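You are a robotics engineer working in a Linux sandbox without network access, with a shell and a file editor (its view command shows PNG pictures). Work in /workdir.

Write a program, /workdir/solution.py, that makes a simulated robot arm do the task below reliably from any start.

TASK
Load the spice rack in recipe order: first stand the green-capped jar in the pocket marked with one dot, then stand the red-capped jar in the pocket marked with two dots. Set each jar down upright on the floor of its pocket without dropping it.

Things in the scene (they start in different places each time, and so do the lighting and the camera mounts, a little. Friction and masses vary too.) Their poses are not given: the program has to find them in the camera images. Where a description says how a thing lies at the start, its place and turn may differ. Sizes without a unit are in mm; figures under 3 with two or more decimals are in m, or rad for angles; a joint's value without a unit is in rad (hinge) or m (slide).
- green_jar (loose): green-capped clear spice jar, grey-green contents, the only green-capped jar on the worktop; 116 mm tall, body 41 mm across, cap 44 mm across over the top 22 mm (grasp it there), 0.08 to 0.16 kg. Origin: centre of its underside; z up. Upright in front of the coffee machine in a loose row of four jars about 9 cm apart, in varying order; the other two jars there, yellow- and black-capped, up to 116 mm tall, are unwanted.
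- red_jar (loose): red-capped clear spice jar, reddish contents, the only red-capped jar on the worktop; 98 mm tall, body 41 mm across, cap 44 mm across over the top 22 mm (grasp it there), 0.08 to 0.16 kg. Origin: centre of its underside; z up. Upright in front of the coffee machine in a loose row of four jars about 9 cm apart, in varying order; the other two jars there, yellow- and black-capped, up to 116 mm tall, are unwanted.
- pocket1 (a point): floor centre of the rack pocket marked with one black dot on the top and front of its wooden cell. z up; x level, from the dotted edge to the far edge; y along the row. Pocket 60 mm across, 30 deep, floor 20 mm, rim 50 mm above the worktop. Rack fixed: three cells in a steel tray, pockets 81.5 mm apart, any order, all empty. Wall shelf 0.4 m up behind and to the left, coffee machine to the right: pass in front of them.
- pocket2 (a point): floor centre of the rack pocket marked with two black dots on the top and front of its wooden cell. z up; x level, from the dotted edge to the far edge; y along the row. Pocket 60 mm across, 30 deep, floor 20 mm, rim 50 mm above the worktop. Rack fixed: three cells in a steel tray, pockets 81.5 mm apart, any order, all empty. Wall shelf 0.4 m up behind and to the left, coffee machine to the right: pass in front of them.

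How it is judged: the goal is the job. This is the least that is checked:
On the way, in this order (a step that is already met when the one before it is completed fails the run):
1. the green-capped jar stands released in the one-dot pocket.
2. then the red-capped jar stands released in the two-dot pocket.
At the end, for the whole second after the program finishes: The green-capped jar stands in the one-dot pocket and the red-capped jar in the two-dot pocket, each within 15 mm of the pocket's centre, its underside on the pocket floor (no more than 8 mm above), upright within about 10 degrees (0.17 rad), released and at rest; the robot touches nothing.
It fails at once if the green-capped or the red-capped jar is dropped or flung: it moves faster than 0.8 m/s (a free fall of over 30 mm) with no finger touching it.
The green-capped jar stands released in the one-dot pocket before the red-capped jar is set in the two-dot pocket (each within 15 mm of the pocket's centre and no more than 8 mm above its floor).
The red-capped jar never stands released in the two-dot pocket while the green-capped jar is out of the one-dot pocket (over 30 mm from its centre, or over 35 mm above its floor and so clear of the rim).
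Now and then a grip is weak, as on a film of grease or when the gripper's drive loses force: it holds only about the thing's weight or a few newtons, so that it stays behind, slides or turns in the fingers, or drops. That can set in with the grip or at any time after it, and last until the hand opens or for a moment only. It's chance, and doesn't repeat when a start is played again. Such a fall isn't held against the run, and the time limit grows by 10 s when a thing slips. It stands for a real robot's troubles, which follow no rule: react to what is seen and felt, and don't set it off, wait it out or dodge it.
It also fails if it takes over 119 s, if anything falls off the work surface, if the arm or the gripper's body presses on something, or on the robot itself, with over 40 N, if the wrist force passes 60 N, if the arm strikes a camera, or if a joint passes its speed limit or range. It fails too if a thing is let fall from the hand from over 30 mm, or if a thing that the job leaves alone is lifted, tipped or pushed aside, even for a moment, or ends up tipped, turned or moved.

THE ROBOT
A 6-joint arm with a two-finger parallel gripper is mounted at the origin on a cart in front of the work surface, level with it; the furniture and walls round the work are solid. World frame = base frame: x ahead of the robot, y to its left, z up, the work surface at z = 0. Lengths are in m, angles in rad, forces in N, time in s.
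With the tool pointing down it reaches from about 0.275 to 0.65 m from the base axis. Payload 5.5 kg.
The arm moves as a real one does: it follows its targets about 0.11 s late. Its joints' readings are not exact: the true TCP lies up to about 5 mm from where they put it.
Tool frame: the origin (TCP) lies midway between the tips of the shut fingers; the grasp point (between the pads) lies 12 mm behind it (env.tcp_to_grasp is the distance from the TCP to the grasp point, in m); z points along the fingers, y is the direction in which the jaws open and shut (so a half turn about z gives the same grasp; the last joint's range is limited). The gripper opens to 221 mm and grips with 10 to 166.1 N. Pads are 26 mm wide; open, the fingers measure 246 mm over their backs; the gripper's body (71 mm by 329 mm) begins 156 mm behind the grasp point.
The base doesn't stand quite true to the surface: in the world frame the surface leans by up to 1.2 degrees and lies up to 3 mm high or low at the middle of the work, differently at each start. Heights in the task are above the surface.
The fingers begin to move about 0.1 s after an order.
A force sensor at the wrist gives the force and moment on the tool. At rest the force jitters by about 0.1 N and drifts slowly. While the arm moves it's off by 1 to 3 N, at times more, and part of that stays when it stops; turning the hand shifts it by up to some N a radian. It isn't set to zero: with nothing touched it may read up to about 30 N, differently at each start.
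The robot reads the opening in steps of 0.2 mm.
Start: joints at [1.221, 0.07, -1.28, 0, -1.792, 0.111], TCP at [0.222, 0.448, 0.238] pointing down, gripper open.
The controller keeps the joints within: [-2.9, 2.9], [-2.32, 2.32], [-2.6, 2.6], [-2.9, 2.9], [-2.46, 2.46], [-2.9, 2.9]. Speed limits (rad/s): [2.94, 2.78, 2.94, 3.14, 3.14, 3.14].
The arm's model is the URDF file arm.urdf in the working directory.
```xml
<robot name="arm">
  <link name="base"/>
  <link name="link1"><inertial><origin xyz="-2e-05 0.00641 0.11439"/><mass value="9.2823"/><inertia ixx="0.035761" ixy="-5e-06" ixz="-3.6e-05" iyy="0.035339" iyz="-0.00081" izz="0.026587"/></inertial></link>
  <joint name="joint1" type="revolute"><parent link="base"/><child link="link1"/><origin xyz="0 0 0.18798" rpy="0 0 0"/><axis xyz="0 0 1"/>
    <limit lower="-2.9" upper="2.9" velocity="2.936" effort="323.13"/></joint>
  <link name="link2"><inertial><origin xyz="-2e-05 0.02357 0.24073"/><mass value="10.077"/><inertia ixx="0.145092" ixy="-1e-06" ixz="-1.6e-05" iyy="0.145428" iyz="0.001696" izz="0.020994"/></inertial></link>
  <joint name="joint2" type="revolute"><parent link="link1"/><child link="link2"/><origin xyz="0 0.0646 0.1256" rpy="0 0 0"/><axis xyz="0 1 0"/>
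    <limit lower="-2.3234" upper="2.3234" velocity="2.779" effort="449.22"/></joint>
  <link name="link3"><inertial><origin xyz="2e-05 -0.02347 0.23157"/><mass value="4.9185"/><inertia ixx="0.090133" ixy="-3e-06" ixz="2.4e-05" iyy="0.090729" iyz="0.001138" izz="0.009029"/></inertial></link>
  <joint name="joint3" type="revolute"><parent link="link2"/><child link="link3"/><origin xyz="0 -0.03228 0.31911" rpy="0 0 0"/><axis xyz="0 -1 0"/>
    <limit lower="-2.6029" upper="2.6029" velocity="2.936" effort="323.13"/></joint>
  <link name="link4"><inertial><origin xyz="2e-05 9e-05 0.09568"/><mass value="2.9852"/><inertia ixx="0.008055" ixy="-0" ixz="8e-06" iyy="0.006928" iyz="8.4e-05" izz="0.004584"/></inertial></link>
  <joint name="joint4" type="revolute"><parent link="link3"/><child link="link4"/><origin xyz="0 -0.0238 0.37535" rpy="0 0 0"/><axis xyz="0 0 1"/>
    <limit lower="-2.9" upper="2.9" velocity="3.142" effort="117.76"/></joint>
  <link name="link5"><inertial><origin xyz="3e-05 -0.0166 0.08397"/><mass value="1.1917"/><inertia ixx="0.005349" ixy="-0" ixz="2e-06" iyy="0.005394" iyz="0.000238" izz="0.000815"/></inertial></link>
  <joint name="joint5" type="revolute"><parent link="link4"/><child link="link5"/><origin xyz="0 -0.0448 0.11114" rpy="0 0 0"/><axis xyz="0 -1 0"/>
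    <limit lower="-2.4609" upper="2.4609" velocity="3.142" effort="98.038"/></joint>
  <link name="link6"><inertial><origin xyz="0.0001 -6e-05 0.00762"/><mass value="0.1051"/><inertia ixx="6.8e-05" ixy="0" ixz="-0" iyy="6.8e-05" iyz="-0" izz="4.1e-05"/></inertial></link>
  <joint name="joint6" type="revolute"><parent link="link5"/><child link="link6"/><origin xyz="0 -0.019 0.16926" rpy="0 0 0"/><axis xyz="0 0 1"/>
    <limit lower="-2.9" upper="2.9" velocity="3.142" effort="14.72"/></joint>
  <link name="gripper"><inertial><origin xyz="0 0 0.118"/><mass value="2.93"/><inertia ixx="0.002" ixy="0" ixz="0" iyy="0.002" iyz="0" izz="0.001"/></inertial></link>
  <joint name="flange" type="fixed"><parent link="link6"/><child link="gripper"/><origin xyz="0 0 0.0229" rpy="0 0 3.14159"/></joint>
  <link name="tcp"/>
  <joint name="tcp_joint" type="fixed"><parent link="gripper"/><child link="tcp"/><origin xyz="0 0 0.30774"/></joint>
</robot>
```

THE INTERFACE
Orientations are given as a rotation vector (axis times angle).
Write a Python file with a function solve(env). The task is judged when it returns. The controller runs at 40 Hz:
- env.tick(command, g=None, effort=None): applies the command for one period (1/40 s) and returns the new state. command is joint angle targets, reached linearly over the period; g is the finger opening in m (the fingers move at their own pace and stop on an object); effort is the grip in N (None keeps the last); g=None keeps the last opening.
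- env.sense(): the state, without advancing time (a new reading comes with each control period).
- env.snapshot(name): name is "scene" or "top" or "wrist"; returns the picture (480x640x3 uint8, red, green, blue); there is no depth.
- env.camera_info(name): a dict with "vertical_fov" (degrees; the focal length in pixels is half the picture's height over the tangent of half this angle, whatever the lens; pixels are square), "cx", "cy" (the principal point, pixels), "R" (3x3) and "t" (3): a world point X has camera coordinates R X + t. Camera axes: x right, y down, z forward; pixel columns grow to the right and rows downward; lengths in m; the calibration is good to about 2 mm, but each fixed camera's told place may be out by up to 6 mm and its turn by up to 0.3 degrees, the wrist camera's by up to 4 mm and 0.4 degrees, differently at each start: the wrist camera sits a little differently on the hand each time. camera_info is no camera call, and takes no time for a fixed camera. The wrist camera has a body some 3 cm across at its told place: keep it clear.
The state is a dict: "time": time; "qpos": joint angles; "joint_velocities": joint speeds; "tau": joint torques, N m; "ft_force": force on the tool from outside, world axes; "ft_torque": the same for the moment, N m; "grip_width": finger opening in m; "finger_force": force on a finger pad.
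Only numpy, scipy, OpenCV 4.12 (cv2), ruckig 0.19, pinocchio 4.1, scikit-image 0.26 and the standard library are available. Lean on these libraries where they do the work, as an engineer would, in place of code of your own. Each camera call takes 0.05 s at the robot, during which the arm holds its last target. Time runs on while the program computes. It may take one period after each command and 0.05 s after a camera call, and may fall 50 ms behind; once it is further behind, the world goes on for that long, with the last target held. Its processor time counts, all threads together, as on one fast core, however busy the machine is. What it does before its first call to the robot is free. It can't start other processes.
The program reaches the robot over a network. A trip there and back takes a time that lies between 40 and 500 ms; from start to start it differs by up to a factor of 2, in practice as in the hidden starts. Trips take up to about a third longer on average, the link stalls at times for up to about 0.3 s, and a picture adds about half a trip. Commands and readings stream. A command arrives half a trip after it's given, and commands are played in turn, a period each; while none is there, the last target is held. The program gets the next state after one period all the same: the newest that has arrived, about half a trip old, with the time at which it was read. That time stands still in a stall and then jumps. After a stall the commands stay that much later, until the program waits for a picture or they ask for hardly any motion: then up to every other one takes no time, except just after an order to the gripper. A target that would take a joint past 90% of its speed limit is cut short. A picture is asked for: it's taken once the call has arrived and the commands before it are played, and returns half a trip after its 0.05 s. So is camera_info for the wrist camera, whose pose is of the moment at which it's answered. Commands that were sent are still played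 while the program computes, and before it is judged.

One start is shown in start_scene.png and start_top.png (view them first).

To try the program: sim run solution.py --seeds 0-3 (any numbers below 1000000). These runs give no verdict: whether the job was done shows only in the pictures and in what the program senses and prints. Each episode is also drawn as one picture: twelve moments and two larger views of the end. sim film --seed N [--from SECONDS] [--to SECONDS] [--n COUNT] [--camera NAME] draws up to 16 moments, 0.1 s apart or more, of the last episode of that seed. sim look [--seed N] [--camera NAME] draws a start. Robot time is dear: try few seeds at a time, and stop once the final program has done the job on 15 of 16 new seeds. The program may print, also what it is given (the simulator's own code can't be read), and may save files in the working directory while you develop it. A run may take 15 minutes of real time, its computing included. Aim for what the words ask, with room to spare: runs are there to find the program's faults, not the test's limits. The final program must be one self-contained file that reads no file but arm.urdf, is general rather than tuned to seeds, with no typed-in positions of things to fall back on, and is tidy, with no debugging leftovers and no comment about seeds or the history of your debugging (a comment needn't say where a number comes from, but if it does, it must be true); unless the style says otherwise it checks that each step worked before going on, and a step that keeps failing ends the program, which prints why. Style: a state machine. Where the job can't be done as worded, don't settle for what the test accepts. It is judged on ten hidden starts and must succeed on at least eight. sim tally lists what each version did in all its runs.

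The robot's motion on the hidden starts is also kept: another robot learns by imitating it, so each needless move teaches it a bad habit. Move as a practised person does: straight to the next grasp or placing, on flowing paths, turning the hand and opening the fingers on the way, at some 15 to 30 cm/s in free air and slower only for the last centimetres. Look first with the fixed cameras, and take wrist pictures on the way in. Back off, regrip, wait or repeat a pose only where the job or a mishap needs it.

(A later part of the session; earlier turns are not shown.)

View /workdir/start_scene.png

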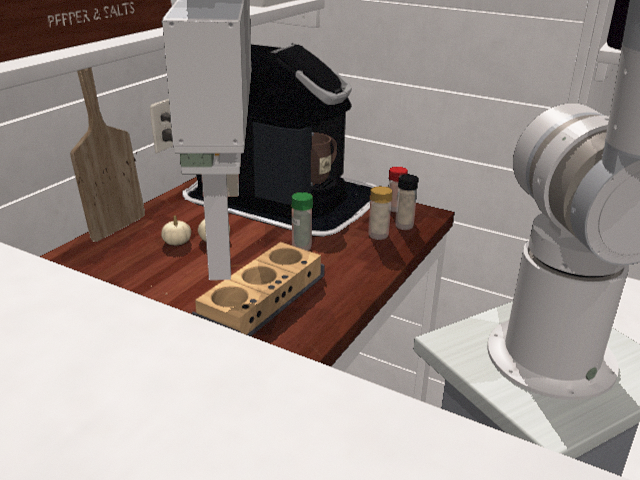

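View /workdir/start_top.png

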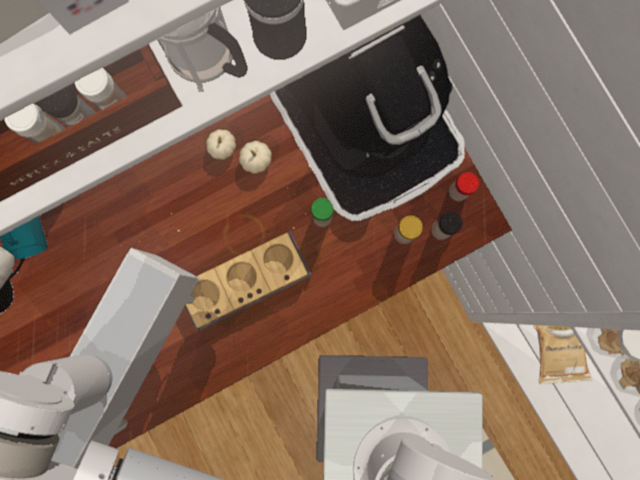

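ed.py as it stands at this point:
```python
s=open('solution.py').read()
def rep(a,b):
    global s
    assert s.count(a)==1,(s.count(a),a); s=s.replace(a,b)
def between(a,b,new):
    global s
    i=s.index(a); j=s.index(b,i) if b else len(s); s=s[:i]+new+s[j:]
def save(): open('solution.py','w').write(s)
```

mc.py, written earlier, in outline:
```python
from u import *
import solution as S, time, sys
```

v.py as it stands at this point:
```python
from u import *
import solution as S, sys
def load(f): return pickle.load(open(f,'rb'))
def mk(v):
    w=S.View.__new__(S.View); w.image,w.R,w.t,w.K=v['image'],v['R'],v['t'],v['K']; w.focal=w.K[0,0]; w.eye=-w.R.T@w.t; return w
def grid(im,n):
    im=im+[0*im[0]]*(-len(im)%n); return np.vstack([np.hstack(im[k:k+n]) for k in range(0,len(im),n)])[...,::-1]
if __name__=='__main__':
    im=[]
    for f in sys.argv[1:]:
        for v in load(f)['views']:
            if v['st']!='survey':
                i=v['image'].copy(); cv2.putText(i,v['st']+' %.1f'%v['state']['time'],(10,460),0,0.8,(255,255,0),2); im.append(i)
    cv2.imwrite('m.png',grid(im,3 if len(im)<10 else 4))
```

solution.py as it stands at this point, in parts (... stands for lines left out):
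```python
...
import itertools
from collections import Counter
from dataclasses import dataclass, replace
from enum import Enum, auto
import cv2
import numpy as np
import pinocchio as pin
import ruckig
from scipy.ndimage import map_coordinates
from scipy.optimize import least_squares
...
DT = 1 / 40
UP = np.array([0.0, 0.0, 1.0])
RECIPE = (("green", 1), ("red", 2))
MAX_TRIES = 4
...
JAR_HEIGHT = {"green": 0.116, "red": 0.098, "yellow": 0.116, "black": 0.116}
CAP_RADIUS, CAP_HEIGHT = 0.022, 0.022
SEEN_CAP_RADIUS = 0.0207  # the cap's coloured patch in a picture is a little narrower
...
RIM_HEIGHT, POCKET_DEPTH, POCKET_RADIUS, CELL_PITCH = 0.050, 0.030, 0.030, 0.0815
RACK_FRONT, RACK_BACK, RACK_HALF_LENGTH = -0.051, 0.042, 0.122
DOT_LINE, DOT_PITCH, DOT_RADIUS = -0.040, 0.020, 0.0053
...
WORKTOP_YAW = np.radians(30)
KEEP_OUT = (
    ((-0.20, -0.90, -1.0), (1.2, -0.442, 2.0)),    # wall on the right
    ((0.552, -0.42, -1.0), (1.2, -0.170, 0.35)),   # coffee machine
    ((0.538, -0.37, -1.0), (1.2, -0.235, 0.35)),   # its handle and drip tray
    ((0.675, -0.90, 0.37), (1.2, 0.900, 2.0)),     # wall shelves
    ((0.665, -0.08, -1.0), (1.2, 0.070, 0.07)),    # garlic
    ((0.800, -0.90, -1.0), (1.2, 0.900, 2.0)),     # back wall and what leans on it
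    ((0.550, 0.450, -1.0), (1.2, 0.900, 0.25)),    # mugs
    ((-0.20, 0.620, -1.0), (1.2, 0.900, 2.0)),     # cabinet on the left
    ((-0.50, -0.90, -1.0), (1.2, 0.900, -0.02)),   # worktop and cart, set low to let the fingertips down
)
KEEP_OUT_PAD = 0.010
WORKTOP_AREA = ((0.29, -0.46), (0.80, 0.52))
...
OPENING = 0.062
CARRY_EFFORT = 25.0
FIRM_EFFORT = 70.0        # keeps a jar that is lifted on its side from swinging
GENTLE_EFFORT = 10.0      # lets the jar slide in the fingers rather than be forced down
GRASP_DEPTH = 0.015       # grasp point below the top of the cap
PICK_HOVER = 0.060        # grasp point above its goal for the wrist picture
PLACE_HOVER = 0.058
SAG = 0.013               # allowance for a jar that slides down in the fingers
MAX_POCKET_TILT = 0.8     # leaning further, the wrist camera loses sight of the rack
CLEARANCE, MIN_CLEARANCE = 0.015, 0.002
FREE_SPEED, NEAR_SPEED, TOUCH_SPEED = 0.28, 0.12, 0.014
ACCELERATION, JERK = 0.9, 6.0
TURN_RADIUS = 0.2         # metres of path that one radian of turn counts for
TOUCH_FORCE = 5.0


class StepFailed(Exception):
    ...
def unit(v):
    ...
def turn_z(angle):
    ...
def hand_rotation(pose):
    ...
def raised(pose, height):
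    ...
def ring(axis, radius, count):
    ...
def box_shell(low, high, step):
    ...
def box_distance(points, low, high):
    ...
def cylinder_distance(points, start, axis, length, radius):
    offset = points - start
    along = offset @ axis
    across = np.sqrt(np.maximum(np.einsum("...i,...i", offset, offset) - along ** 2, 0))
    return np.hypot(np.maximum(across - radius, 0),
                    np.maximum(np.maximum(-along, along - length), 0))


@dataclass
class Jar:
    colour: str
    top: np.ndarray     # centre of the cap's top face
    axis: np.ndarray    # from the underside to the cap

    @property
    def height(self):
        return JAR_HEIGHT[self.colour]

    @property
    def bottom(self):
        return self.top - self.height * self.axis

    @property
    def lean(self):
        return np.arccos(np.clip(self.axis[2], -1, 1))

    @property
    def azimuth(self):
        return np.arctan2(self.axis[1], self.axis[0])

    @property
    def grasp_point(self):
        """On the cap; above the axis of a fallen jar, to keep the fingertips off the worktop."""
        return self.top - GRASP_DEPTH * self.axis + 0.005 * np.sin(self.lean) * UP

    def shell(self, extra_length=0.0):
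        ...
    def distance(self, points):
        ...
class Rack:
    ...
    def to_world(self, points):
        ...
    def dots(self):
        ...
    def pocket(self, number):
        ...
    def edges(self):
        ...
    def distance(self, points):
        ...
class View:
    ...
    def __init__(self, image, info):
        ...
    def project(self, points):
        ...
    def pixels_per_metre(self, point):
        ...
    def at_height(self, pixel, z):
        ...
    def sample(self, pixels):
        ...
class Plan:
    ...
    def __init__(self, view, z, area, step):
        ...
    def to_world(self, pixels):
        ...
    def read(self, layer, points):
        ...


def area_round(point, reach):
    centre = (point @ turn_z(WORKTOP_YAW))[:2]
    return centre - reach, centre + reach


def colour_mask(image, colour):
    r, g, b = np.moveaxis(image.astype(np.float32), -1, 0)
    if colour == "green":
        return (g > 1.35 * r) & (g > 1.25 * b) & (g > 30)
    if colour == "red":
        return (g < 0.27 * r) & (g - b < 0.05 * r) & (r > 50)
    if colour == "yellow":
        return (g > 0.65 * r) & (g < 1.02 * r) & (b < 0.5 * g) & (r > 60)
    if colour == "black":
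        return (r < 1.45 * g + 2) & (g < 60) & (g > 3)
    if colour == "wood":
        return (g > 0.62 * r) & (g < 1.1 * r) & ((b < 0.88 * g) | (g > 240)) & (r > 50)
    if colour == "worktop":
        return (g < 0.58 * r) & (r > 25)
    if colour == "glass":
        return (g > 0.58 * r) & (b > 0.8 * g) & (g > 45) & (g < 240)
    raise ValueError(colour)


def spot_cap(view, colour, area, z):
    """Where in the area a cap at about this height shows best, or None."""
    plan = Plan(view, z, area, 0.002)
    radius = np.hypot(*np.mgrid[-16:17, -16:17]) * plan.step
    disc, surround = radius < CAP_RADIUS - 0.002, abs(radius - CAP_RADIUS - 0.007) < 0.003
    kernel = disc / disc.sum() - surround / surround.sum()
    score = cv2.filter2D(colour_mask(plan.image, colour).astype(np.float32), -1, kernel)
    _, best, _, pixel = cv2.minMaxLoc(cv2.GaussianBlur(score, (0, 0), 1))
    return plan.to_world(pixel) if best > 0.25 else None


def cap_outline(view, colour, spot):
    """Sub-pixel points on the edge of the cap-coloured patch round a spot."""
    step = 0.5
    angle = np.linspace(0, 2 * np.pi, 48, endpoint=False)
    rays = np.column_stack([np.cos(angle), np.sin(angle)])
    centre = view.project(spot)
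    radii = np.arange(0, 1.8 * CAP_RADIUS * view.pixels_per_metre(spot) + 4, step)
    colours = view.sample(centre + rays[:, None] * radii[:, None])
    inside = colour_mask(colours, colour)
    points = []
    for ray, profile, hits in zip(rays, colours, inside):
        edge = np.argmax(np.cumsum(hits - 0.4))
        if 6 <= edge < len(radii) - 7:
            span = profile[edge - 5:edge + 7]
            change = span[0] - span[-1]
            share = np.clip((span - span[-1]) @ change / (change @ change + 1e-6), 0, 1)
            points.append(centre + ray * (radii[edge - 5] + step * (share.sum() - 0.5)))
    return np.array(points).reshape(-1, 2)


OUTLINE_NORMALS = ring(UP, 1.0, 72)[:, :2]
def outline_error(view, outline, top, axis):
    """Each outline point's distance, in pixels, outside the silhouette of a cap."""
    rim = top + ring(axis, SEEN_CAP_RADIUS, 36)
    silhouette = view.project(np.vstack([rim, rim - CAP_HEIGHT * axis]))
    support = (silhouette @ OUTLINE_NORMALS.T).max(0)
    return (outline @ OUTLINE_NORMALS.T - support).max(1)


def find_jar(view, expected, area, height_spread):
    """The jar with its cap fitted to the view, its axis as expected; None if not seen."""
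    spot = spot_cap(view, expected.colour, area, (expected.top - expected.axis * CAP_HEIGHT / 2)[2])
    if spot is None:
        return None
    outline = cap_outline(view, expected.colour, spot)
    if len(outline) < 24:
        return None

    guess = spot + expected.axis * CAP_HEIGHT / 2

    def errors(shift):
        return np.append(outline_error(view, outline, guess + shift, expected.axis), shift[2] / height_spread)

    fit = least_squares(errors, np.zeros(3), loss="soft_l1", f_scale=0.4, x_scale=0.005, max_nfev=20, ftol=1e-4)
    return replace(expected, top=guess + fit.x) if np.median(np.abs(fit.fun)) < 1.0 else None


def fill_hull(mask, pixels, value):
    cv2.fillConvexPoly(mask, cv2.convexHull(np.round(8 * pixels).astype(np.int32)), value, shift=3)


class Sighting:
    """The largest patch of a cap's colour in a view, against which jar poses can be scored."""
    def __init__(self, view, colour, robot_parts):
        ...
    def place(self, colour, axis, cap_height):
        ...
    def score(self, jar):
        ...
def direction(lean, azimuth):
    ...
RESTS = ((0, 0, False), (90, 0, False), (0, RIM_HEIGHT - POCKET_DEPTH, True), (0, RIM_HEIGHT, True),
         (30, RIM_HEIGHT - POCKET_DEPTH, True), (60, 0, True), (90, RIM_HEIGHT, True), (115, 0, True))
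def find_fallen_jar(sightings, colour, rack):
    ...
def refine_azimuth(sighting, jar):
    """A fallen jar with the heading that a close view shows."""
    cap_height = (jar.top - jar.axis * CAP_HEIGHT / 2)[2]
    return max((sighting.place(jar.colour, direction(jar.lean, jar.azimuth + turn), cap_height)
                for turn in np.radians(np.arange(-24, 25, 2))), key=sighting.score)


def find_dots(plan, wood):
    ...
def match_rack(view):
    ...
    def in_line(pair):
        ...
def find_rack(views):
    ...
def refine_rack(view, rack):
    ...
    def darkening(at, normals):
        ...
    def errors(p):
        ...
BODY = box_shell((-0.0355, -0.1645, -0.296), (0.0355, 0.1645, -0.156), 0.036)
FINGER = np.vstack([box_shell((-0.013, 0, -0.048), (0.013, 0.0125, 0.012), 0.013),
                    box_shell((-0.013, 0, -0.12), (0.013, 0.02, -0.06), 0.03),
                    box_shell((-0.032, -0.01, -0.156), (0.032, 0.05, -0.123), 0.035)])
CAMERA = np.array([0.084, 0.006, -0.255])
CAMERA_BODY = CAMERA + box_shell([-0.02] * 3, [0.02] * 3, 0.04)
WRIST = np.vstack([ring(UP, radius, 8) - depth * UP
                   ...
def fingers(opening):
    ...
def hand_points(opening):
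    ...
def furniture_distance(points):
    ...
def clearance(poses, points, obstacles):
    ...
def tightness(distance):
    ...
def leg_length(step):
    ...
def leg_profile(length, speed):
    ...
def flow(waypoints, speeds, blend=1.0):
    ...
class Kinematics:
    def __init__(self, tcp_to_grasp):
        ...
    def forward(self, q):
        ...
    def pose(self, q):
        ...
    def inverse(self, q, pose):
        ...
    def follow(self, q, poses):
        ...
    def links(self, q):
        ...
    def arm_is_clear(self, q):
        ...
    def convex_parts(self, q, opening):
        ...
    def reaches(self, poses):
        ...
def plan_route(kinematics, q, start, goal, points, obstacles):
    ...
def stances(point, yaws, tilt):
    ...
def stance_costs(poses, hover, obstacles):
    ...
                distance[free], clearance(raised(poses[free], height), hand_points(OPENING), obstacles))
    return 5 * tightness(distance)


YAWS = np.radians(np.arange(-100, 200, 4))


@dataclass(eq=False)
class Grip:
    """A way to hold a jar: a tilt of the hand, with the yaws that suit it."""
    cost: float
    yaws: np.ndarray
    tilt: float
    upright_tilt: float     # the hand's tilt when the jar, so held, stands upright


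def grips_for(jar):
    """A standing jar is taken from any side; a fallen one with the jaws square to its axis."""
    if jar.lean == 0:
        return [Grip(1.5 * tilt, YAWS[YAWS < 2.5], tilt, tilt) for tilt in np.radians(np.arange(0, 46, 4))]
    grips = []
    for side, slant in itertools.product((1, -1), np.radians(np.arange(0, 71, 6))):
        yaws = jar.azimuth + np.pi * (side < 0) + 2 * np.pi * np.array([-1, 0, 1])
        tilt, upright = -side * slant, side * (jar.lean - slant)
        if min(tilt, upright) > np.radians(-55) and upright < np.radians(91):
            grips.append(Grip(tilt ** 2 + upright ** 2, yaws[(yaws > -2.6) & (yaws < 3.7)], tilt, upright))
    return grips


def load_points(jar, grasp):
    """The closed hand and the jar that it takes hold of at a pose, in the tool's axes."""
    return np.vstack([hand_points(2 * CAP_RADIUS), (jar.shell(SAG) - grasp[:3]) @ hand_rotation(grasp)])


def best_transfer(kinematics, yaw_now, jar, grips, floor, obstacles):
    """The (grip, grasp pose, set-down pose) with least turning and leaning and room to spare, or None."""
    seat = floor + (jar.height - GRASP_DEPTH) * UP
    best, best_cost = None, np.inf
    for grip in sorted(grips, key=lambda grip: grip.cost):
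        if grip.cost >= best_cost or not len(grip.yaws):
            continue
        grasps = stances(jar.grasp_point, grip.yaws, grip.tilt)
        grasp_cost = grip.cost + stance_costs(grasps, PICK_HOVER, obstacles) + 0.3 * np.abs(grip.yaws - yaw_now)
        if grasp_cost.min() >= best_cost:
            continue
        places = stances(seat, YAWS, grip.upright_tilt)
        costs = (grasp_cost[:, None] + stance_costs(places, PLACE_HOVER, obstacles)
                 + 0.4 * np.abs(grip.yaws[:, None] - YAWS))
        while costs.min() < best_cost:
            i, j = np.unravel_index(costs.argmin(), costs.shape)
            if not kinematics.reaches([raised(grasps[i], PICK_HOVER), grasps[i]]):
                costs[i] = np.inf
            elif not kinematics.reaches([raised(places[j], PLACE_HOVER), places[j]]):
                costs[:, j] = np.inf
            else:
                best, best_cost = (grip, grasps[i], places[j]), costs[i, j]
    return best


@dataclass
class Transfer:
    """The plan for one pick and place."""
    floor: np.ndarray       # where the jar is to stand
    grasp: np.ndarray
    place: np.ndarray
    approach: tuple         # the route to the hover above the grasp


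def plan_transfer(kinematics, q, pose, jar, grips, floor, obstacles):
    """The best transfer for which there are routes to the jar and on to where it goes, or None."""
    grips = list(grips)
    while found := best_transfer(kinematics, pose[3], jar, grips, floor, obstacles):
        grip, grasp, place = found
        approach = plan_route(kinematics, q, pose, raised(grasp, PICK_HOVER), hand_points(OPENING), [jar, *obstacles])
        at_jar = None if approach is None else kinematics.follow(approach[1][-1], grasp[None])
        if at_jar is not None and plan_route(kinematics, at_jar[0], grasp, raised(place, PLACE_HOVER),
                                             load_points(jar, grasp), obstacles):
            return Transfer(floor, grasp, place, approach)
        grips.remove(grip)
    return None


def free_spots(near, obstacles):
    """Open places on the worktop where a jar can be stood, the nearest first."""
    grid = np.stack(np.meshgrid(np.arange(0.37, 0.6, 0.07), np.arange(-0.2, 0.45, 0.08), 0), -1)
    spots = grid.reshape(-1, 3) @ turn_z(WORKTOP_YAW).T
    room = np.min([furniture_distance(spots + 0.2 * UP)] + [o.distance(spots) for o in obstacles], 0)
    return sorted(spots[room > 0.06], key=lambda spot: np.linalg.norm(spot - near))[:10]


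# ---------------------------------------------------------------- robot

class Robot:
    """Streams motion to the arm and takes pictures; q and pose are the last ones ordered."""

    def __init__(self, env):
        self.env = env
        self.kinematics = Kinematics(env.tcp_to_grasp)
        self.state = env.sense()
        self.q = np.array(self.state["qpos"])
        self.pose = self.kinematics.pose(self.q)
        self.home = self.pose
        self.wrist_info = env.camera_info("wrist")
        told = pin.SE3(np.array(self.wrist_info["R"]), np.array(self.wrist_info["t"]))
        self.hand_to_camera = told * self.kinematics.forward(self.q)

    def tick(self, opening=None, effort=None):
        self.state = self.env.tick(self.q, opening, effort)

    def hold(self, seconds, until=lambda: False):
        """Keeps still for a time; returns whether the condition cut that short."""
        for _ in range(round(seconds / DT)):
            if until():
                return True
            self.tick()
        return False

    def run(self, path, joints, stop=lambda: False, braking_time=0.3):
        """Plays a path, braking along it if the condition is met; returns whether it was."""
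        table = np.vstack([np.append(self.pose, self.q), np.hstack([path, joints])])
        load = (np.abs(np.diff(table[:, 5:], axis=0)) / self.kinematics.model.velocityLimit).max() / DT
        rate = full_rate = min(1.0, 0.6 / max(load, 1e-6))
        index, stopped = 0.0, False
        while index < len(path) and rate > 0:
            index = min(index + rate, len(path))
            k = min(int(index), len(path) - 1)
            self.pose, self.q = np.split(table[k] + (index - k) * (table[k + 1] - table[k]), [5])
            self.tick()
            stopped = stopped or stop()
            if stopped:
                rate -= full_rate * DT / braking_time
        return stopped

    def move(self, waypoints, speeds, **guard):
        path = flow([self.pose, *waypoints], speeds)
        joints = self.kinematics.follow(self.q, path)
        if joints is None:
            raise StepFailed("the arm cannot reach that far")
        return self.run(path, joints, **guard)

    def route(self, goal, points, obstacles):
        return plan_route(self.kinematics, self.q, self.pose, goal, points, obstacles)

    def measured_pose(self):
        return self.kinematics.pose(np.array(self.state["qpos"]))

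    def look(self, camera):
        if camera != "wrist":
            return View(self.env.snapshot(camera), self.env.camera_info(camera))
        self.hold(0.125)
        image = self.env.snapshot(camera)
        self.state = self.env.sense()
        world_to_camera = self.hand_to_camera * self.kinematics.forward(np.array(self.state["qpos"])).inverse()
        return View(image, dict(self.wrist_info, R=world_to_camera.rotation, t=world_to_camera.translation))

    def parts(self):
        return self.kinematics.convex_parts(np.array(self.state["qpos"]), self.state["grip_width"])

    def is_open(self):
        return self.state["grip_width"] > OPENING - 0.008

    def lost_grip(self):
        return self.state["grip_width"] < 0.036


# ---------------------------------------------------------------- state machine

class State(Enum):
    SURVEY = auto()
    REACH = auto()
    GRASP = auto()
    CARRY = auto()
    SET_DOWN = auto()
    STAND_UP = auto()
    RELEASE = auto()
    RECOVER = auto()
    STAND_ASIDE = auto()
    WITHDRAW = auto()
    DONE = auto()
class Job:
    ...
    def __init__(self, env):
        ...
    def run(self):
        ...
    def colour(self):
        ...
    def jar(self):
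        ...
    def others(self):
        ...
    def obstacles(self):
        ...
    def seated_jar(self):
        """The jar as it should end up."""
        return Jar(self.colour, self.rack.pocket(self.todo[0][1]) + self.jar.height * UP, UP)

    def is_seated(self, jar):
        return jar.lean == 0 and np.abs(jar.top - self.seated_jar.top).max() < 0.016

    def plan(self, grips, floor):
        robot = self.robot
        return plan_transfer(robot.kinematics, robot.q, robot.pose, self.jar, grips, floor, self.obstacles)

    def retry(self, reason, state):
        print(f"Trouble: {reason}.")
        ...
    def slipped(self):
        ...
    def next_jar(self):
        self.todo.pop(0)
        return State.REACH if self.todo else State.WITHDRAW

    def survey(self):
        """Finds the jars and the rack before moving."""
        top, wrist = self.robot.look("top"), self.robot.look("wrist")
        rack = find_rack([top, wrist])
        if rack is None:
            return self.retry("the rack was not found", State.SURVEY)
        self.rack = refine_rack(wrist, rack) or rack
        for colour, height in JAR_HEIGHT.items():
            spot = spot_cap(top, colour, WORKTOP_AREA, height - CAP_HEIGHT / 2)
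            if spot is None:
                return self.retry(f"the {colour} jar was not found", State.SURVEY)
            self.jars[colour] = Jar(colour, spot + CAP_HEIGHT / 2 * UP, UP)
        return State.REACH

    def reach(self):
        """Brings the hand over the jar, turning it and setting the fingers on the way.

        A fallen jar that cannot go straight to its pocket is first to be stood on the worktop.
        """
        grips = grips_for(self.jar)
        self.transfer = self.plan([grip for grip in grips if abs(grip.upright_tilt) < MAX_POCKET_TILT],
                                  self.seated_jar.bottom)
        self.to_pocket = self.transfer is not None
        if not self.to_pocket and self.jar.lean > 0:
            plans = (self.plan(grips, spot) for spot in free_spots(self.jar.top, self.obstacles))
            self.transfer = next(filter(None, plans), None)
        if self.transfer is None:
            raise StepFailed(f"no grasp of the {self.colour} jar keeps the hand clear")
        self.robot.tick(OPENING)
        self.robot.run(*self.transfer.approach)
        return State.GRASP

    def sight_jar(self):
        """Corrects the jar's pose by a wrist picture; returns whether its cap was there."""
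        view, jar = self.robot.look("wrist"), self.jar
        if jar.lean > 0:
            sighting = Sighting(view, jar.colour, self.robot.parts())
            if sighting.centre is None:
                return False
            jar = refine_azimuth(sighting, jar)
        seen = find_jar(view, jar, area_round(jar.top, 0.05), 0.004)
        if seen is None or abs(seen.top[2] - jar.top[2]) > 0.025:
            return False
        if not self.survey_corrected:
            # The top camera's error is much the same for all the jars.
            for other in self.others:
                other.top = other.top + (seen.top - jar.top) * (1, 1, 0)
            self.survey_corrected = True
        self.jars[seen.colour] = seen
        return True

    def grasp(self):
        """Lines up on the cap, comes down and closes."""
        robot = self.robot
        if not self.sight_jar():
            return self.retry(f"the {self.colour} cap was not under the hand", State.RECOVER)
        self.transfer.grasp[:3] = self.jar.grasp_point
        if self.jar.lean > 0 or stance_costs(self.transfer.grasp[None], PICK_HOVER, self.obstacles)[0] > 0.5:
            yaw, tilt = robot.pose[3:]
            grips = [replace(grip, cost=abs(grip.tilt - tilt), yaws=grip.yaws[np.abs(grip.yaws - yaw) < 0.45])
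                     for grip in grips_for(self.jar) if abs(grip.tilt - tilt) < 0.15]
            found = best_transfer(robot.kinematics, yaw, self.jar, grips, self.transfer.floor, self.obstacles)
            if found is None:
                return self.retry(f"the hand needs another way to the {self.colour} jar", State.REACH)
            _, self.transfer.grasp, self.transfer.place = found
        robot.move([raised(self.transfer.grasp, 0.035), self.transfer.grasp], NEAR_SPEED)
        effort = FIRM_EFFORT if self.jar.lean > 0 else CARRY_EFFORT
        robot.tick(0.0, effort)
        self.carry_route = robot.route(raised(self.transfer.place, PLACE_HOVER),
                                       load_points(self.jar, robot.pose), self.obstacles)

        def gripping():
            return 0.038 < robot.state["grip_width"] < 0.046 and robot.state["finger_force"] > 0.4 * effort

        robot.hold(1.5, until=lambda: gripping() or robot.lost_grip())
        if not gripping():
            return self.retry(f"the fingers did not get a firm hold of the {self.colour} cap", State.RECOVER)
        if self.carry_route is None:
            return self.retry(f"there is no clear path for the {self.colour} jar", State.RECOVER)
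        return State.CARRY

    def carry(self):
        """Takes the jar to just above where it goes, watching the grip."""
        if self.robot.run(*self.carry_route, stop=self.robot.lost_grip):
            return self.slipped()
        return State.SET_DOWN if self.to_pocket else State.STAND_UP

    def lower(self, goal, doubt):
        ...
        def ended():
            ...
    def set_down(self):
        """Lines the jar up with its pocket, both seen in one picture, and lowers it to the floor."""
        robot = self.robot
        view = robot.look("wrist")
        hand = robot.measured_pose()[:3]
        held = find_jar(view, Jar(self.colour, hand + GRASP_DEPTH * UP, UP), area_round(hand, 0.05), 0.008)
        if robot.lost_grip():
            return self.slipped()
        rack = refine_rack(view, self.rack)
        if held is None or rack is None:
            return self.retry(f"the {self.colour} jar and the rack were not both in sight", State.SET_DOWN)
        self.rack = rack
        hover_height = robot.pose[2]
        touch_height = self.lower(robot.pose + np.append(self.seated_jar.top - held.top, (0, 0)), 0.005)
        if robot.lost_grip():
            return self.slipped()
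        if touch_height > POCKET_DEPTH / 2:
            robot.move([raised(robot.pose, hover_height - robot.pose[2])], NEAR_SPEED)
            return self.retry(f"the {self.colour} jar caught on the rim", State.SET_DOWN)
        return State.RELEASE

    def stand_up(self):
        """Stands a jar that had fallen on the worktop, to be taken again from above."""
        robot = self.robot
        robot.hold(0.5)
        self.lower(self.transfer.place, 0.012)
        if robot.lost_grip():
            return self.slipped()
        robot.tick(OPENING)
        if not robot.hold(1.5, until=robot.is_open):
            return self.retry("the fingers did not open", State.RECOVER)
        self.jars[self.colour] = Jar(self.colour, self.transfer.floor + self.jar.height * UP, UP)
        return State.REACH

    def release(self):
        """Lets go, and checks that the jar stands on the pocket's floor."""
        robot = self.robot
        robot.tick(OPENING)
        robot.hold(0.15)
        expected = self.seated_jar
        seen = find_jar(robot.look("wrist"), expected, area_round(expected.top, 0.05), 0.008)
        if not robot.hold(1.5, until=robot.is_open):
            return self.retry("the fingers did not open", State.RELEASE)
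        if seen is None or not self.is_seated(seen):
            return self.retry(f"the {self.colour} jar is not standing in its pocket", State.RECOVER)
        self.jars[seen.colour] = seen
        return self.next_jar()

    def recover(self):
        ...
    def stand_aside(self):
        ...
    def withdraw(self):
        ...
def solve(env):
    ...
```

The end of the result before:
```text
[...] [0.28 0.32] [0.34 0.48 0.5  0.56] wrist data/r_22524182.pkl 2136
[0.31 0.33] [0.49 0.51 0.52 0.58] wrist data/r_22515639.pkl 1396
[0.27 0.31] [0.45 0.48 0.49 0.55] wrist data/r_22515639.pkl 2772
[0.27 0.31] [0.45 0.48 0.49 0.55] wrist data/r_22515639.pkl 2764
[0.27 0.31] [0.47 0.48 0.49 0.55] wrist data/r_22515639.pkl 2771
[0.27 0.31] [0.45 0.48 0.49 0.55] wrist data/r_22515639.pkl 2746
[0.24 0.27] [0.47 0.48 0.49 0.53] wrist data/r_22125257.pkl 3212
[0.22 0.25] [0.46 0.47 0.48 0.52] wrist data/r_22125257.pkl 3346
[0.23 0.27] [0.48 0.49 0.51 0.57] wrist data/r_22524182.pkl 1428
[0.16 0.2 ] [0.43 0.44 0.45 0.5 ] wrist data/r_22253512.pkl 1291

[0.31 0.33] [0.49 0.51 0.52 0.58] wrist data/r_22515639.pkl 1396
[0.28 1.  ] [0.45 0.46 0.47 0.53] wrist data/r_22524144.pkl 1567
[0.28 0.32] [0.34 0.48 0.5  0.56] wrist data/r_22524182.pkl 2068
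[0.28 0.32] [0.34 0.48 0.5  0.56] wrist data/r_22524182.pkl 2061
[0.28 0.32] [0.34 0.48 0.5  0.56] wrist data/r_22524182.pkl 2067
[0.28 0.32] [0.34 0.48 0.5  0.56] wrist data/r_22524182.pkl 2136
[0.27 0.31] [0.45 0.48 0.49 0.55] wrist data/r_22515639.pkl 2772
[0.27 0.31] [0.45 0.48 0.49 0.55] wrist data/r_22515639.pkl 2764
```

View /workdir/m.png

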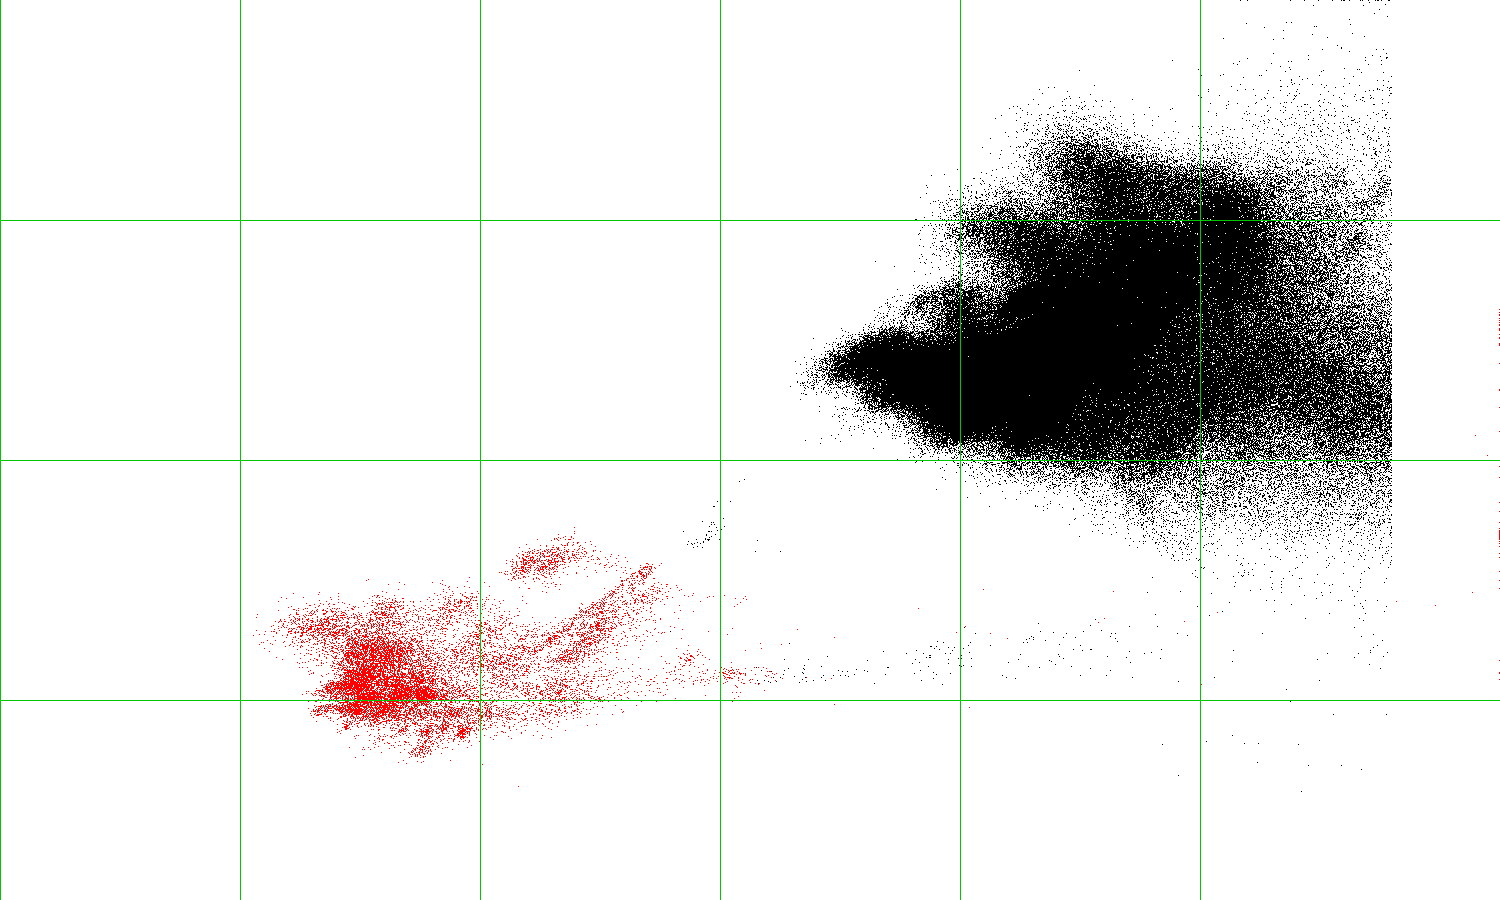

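```bash
cd /workdir; python - <<'E'
from ed import *
rep('''def colour_mask(image, colour):
''','''def colour_mask(image, colour, glare=0.0):
    """The pixels of a colour; glare lets the green and the red be that much more washed out."""
''')
rep("(g > 1.35 * r) & (g > 1.25 * b) & (g > 30)","(np.maximum(r, 0.95 * b) < (0.75 + glare) * g) & (g > 30)")
rep("(g < 0.27 * r) & (g - b < 0.05 * r) & (r > 50)","(np.maximum(g, 2 * g - b) < (0.42 + glare) * r) & (r > 50)")
rep("def spot_cap(view, colour, area, z):","def spot_cap(view, colour, area, z, glare):")
rep("colour_mask(plan.image, colour).astype","colour_mask(plan.image, colour, glare).astype")
rep("def cap_outline(view, colour, spot):","def cap_outline(view, colour, spot, glare):")
rep("colour_mask(colours, colour)","colour_mask(colours, colour, glare)")
between("def find_jar","def fill_hull",'''GLARES = (0.0, 0.07, 0.14)


def survey_jar(view, colour):
    """A jar that stands on the worktop, roughly placed from a distant view; None if not seen."""
    for glare in GLARES:
        spot = spot_cap(view, colour, WORKTOP_AREA, JAR_HEIGHT[colour] - CAP_HEIGHT / 2, glare)
        if spot is not None:
            return Jar(colour, spot + CAP_HEIGHT / 2 * UP, UP)
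    return None


def refine_jar(view, jar, height_spread):
    """The jar with its cap's place fitted to a close view; None if the cap is not about there."""
    for glare in GLARES:
        spot = spot_cap(view, jar.colour, area_round(jar.top, 0.06), jar.cap_centre[2], glare)
        if spot is None or len(outline := cap_outline(view, jar.colour, spot, glare)) < 24:
            continue
        guess = spot + jar.axis * CAP_HEIGHT / 2

        def errors(shift):
            return np.append(outline_error(view, outline, guess + shift, jar.axis), shift[2] / height_spread)

        fit = least_squares(errors, np.zeros(3), loss="soft_l1", f_scale=0.4, x_scale=0.005,
                            max_nfev=20, ftol=1e-4)
        if np.percentile(np.abs(fit.fun), 70) < 1.0 and abs(fit.x[2]) < 0.04:
            return replace(jar, top=guess + fit.x)
    return None


''')
rep("    cap_height = (jar.top - jar.axis * CAP_HEIGHT / 2)[2]\n    return max((sighting.place(jar.colour, direction(jar.lean, jar.azimuth + turn), cap_height)","    return max((sighting.place(jar.colour, direction(jar.lean, jar.azimuth + turn), jar.cap_centre[2])")
between("    @property\n    def grasp_point","    def shell",'''    @property
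    def cap_centre(self):
        return self.top - CAP_HEIGHT / 2 * self.axis

    def grasp_point(self, depth):
        """A little above the axis of a fallen jar, to keep the fingertips off the worktop."""
        return self.top - depth * self.axis + 0.005 * np.sin(self.lean) * UP

''')
between("@dataclass(eq=False)","# ---------------------------------------------------------------- robot",'''@dataclass(eq=False)
class Grip:
    """A way to hold a jar: a tilt of the hand, with the yaws that suit it."""
    cost: float
    yaws: np.ndarray
    tilt: float
    upright_tilt: float     # the hand's tilt when the jar, so held, stands upright
    depth: float = GRASP_DEPTH


def equivalent_yaws(yaw):
    yaws = yaw + 2 * np.pi * np.arange(-2, 3)
    return yaws[(yaws > -2.6) & (yaws < 3.7)]


def grips_for(jar):
    """A standing jar is taken from any side; a fallen one with the jaws square to its axis."""
    if jar.lean == 0:
        return [Grip(1.5 * tilt, YAWS[YAWS < 2.5], tilt, tilt) for tilt in np.radians(np.arange(0, 46, 4))]
    grips = []
    for side, slant, depth in itertools.product(
            (1, -1), np.radians(np.arange(-54, 71, 9)), (GRASP_DEPTH, 0.05, jar.height - 0.02)):
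        tilt, upright = -side * slant, side * (jar.lean - slant)
        if tilt > MIN_TILT:
            grips.append(Grip(tilt ** 2 + 10 * (depth - GRASP_DEPTH),
                              equivalent_yaws(jar.azimuth + np.pi * (side < 0)), tilt, upright, depth))
    return grips


def place_stances(jar, grip, target):
    """The hand poses that bring a jar, so held, to a target that stands or lies."""
    point = target.grasp_point(grip.depth)
    if target.lean == 0:
        return stances(point, YAWS, grip.upright_tilt)
    return stances(point, equivalent_yaws(grip.yaws[0] + target.azimuth - jar.azimuth), grip.tilt)


def load_points(jar, grasp):
    """The closed hand and the jar that it takes hold of at a pose, in the tool's axes."""
    return np.vstack([hand_points(2 * CAP_RADIUS), (jar.shell(SAG) - grasp[:3]) @ hand_rotation(grasp)])


@dataclass
class Transfer:
    """The plan for one pick and place."""
    target: Jar
    grip: Grip
    grasp: np.ndarray
    place: np.ndarray


class Planner:
    """Chooses how to move a jar, for the arm's present joint angles and hand pose."""

    def __init__(self, kinematics, q, pose, obstacles):
        self.kinematics, self.q, self.pose, self.obstacles = kinematics, q, pose, obstacles

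    def approach(self, jar, grasp):
        return plan_route(self.kinematics, self.q, self.pose, raised(grasp, PICK_HOVER),
                          hand_points(OPENING), [jar, *self.obstacles])

    def best_stances(self, jar, grips, target):
        """The transfer with the least turning and leaning and with room to spare, or None."""
        best, best_cost = None, np.inf
        for grip in sorted(grips, key=lambda grip: grip.cost):
            if grip.cost >= best_cost or not len(grip.yaws):
                continue
            grasps = stances(jar.grasp_point(grip.depth), grip.yaws, grip.tilt)
            grasp_cost = (grip.cost + stance_costs(grasps, PICK_HOVER, self.obstacles)
                          + 0.3 * np.abs(grip.yaws - self.pose[3]))
            if grasp_cost.min() >= best_cost:
                continue
            places = place_stances(jar, grip, target)
            costs = (grasp_cost[:, None] + stance_costs(places, PLACE_HOVER, self.obstacles)
                     + 0.4 * np.abs(grip.yaws[:, None] - places[:, 3]))
            while costs.min() < best_cost:
                i, j = np.unravel_index(costs.argmin(), costs.shape)
                if not self.kinematics.reaches([raised(grasps[i], PICK_HOVER), grasps[i]]):
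                    costs[i] = np.inf
                elif not self.kinematics.reaches([raised(places[j], PLACE_HOVER), places[j]]):
                    costs[:, j] = np.inf
                else:
                    best, best_cost = Transfer(target, grip, grasps[i], places[j]), costs[i, j]
        return best

    def transfer(self, jar, grips, target):
        """The best transfer with clear routes to the jar and on to the target: (transfer, approach) or None."""
        grips = list(grips)
        for _ in range(3):
            transfer = self.best_stances(jar, grips, target)
            if transfer is None:
                break
            approach = self.approach(jar, transfer.grasp)
            at_jar = approach and self.kinematics.follow(approach[1][-1], transfer.grasp[None])
            if at_jar is not None and plan_route(
                    self.kinematics, at_jar[0], transfer.grasp, raised(transfer.place, PLACE_HOVER),
                    load_points(jar, transfer.grasp), self.obstacles):
                return transfer, approach
            grips.remove(transfer.grip)
        return None

    @staticmethod
    def pocket_grips(jar):
        return [replace(grip, cost=grip.cost + (grip.upright_tilt - grip.tilt) ** 2 / 4) for grip in grips_for(jar)
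                if grip.depth == GRASP_DEPTH and abs(grip.upright_tilt) < MAX_POCKET_TILT]

    def free_spots(self, near):
        """Open places on the worktop, the nearest first."""
        grid = np.stack(np.meshgrid(np.arange(0.38, 0.6, 0.06), np.arange(-0.15, 0.45, 0.09), 0), -1)
        spots = grid.reshape(-1, 3) @ turn_z(WORKTOP_YAW).T
        room = np.min([furniture_distance(spots + 0.4 * UP) - 0.08] + [o.distance(spots) for o in self.obstacles], 0)
        return sorted(spots[room > 0.06], key=lambda spot: np.linalg.norm(spot - near))

    def rescue(self, jar, seated):
        """For a fallen jar: stands it on the worktop, or else lays it where it can be righted."""
        def usable(grip):
            grasps = stances(jar.grasp_point(grip.depth), grip.yaws, grip.tilt)
            grasps = grasps[np.isfinite(stance_costs(grasps, PICK_HOVER, self.obstacles))]
            return any(self.kinematics.reaches([raised(grasp, PICK_HOVER), grasp]) for grasp in grasps)

        grips = list(filter(usable, grips_for(jar)))
        righting = [replace(grip, cost=grip.cost + grip.upright_tilt ** 2) for grip in grips
                    if grip.depth < 0.06 and MIN_TILT < grip.upright_tilt < np.radians(82)]
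        spots = self.free_spots(jar.top)
        for spot in spots[:6]:
            if plan := self.transfer(jar, righting, Jar(jar.colour, spot + jar.height * UP, UP)):
                return plan
        for spot, azimuth in itertools.product(spots if grips and abs(jar.axis[2]) < 0.1 else (),
                                               WORKTOP_YAW + np.radians((90, 135, 180, -90))):
            axis = direction(np.pi / 2, azimuth)
            lying = Jar(jar.colour, spot + CAP_RADIUS * UP + axis * jar.height / 2, axis)
            if self.best_stances(lying, self.pocket_grips(lying), seated):
                if plan := self.transfer(jar, grips, lying):
                    return plan
        return None


''')
rep("CLEARANCE, MIN_CLEARANCE =","MIN_TILT = -0.96          # leaning further this way, the wrist camera nears the worktop\nCLEARANCE, MIN_CLEARANCE =")
rep("    STAND_UP = auto()\n","    PUT_BY = auto()\n")
between("    def plan(self","    def retry",'''    @property
    def planner(self):
        return Planner(self.robot.kinematics, self.robot.q, self.robot.pose, self.obstacles)

''')
between("        for colour, height in JAR_HEIGHT.items():","        return State.REACH",'''        self.jars = {colour: survey_jar(top, colour) for colour in JAR_HEIGHT}
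        for colour, jar in self.jars.items():
            if jar is None:
                return self.retry(f"the {colour} jar was not found", State.SURVEY)
''')
between("    def reach(self","    def sight_jar",'''    def reach(self):
        """Brings the hand over the jar, turning it and setting the fingers on the way."""
        planner = self.planner
        plan = planner.transfer(self.jar, planner.pocket_grips(self.jar), self.seated_jar)
        self.to_pocket = plan is not None
        if plan is None and self.jar.lean > 0:
            plan = planner.rescue(self.jar, self.seated_jar)
        if plan is None:
            raise StepFailed(f"no grasp of the {self.colour} jar keeps the hand clear")
        self.transfer, approach = plan
        self.robot.tick(OPENING)
        self.robot.run(*approach)
        return State.GRASP

''')
rep("find_jar(view, jar, area_round(jar.top, 0.05), 0.004)","refine_jar(view, jar, 0.004)")
between("        self.transfer.grasp[:3] = self.jar.grasp_point","        robot.move([raised(self.transfer.grasp",'''        planned = self.transfer.grip
        self.transfer.grasp[:3] = self.jar.grasp_point(planned.depth)
        if self.jar.lean > 0 or stance_costs(self.transfer.grasp[None], PICK_HOVER, self.obstacles)[0] > 0.5:
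            grips = [replace(grip, cost=abs(grip.tilt - planned.tilt),
                             yaws=grip.yaws[np.abs(grip.yaws - robot.pose[3]) < 0.45])
                     for grip in grips_for(self.jar)
                     if abs(grip.tilt - planned.tilt) < 0.15 and grip.depth == planned.depth]
            self.transfer = self.planner.best_stances(self.jar, grips, self.transfer.target)
            if self.transfer is None:
                return self.retry(f"the hand needs another way to the {self.colour} jar", State.REACH)
''')
rep("self.to_pocket else State.STAND_UP","self.to_pocket else State.PUT_BY")
between("        held = find_jar","        hover_height =",'''        held = Jar(self.colour, hand + GRASP_DEPTH * UP, UP)
        held = refine_jar(view, held, 0.008) or held
        if robot.lost_grip():
            return self.slipped()
        rack = refine_rack(view, self.rack)
        if rack is None:
            wider_view = raised(robot.pose, 0.03)
            if clearance(wider_view[None], hand_points(OPENING), [])[0] > MIN_CLEARANCE:
                robot.move([wider_view], NEAR_SPEED)
            return self.retry("too little of the rack was in sight", State.SET_DOWN)
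        self.rack = rack
''')
rep('''    def stand_up(self):
        """Stands a jar that had fallen on the worktop, to be taken again from above."""''','''    def put_by(self):
        """Puts a jar that had fallen on a free patch of the worktop, to be taken again."""''')
rep("Jar(self.colour, self.transfer.floor + self.jar.height * UP, UP)","self.transfer.target")
rep('''        expected = self.seated_jar
        seen = find_jar(robot.look("wrist"), expected, area_round(expected.top, 0.05), 0.008)''','''        seen = refine_jar(robot.look("wrist"), self.seated_jar, 0.008)''')
rep("0.038 < robot.state","0.037 < robot.state"); rep('["grip_width"] < 0.036','["grip_width"] < 0.035')
save()
E
cat > mc2.py <<'E'
from mc import *
from collections import Counter
res=Counter(); TT=[]
for n in range(int(sys.argv[2])):
    rack,J=scene(); c='green'; others=[j for j in J.values() if j.colour!=c]; obs=[rack,*others]
    if sys.argv[3]=='lie':
      while 1:
        ax=S.direction(np.pi/2,rng.uniform(-np.pi,np.pi)); mid=np.array([rng.normal(.47,.09),rng.uniform(-.3,.35),.022])@RC
        jar=S.Jar(c,mid+.058*ax,ax); sh=jar.shell()
        if min(o.distance(sh).min() for o in obs)>0 and S.furniture_distance(sh+.03*S.UP).min()>0 and (sh@RC.T)[:,0].min()>.31: break
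    else: jar=J[c]
    P=S.Planner(k,q0,k.pose(q0),obs); t=time.process_time(); seated=S.Jar(c,rack.pocket(1)+jar.height*S.UP,S.UP)
    r=P.transfer(jar,P.pocket_grips(jar),seated); kind='direct'
    if r is None and jar.lean>0:
        r=P.rescue(jar,seated); kind=r and ('stand' if r[0].target.lean==0 else 'lay')
    if r is None:
        ok=[(round(np.degrees(g.tilt)),) for g in S.grips_for(jar) if len(g.yaws) and np.isfinite(S.stance_costs(S.stances(jar.grasp_point(g.depth),g.yaws,g.tilt),.06,obs)).any()]
        kind='none' if ok else 'nostance'; print(kind,(RC@jar.top)[:2],round(np.degrees(jar.azimuth)-30),round(min(o.distance(jar.shell()).min() for o in obs),3),sorted(set(np.ravel(ok).tolist())),round(time.process_time()-t,1))
    res[kind]+=1; TT.append(time.process_time()-t)
print(res,np.percentile(TT,[50,90,100]))
E
export OMP_NUM_THREADS=1; python mc2.py 0 100 up > o2 & python mc2.py 1 80 lie; wait; cat o2
cat > t.py <<'E'
from v import *
for f in sorted(glob.glob('data/r_*')):
    V=load(f)['views']; out=[]
    J={c:S.survey_jar(mk(V[0]),c) for c in S.JAR_HEIGHT}
    if None in J.values(): print('survey fail',f)
    for v in V:
        if v['st'] in('grasp','set_down','release'):
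            h=v['mpose'][:3]; top=h+S.UP*(-.045 if v['st']=='grasp' else .015)
            r=[(c,S.refine_jar(mk(v),S.Jar(c,top,S.UP),.008)) for c in ('green','red')]
            r=[(c,j) for c,j in r if j and np.linalg.norm((j.top-top)[:2])<.03]
            out.append(v['st'][0]+':'+(','.join('%s%+.0f'%(c[0],1e3*(j.top-top)[2]) for c,j in r) or 'NONE'))
    print(f,*out)
E
python t.py
```

```text
nostance [ 0.4193 -0.1224] -151 0.013 [] 0.1
none [ 0.3726 -0.2137] -110 0.008 [-54, -36, -27, 27, 36, 54] 0.3
nostance [0.5978 0.2594] 125 0.063 [] 0.1
nostance [ 0.4972 -0.2168] 78 0.072 [] 0.1
nostance [0.4855 0.3896] 115 0.128 [] 0.1
none [ 0.5253 -0.0026] 69 0.012 [-36, 36] 3.0
nostance [0.3507 0.2954] 86 0.018 [] 0.1
none [0.5596 0.3859] 89 0.107 [-54, -45, -36, 36, 45, 54] 2.9
none [0.5854 0.2477] 96 0.071 [-45, -36, 36, 45] 1.2
nostance [0.5725 0.2618] -64 0.031 [] 0.1
nostance [ 0.3514 -0.3087] -161 0.009 [] 0.1
none [ 0.409  -0.2355] -170 0.103 [-36, -27, -18, -9, 0, 9, 18, 27, 36] 9.0
nostance [ 0.6121 -0.0405] -98 0.098 [] 0.1
nostance [ 0.4974 -0.056 ] 36 0.013 [] 0.1
none [0.5898 0.1717] -78 0.01 [-36, 36] 0.3
nostance [ 0.442  -0.2448] 112 0.01 [] 0.1
none [0.5582 0.3664] 94 0.018 [-45, -36, 36, 45] 0.2
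none [0.5734 0.1695] 60 0.017 [-54, -45, -36, -27, -18, 18, 27, 36, 45, 54] 1.5
nostance [ 0.6125 -0.1209] -48 0.004 [] 0.0
nostance [0.4046 0.0851] 100 0.014 [] 0.1
nostance [0.4882 0.183 ] -98 0.0 [] 0.1
Counter({'stand': 26, 'lay': 25, 'nostance': 13, 'none': 8, 'direct': 8}) [0.1489 1.7248 8.9718]
Counter({'direct': 100}) [0.0655 0.1463 0.2332]
data/r_21641210.pkl g:g+1 s:g+17 r:g+8
data/r_21641211.pkl g:g+6 s:g+18 r:g+13 g:r+5 s:r+21 r:r+17
data/r_22125256.pkl g:g-2 s:g+2 r:g+6 g:r-10 s:r+9 r:r+13
data/r_22125257.pkl g:g-1 s:g+5 r:g+10 g:r-7 s:r+13 r:r+17
data/r_22125260.pkl g:g-6 s:g+7 r:g+12 g:r-1 s:r+4 r:r+7
data/r_22125265.pkl g:g+5 s:g+2 r:g+6 g:r+4 s:r+1 r:r+5
data/r_22253414.pkl g:g+3 s:NONE
data/r_22253429.pkl g:g+5
data/r_22253446.pkl g:g+1
data/r_22253512.pkl g:g+2
data/r_22502521.pkl g:g-1 g:g-0 s:g+0 r:g+4 g:r-1 s:r-2 r:r+3
data/r_22502522.pkl g:g+2 g:g+2 s:g-2 r:g+2 g:r-1 s:r+1 r:r+6
data/r_22515639.pkl g:g+2 s:g-2 r:g+2 g:r+4 g:r+5 s:r+2 s:r+2 s:r+2 s:r+2
data/r_22517069.pkl
data/r_22524144.pkl g:g+3 s:g+1 r:g+3 g:r+2 g:r+5 s:r+4 r:r+9
data/r_22524182.pkl g:g+5 s:g-2 r:g+1 g:r+5 s:r+6 s:r+6 s:r+6 s:r+6
```

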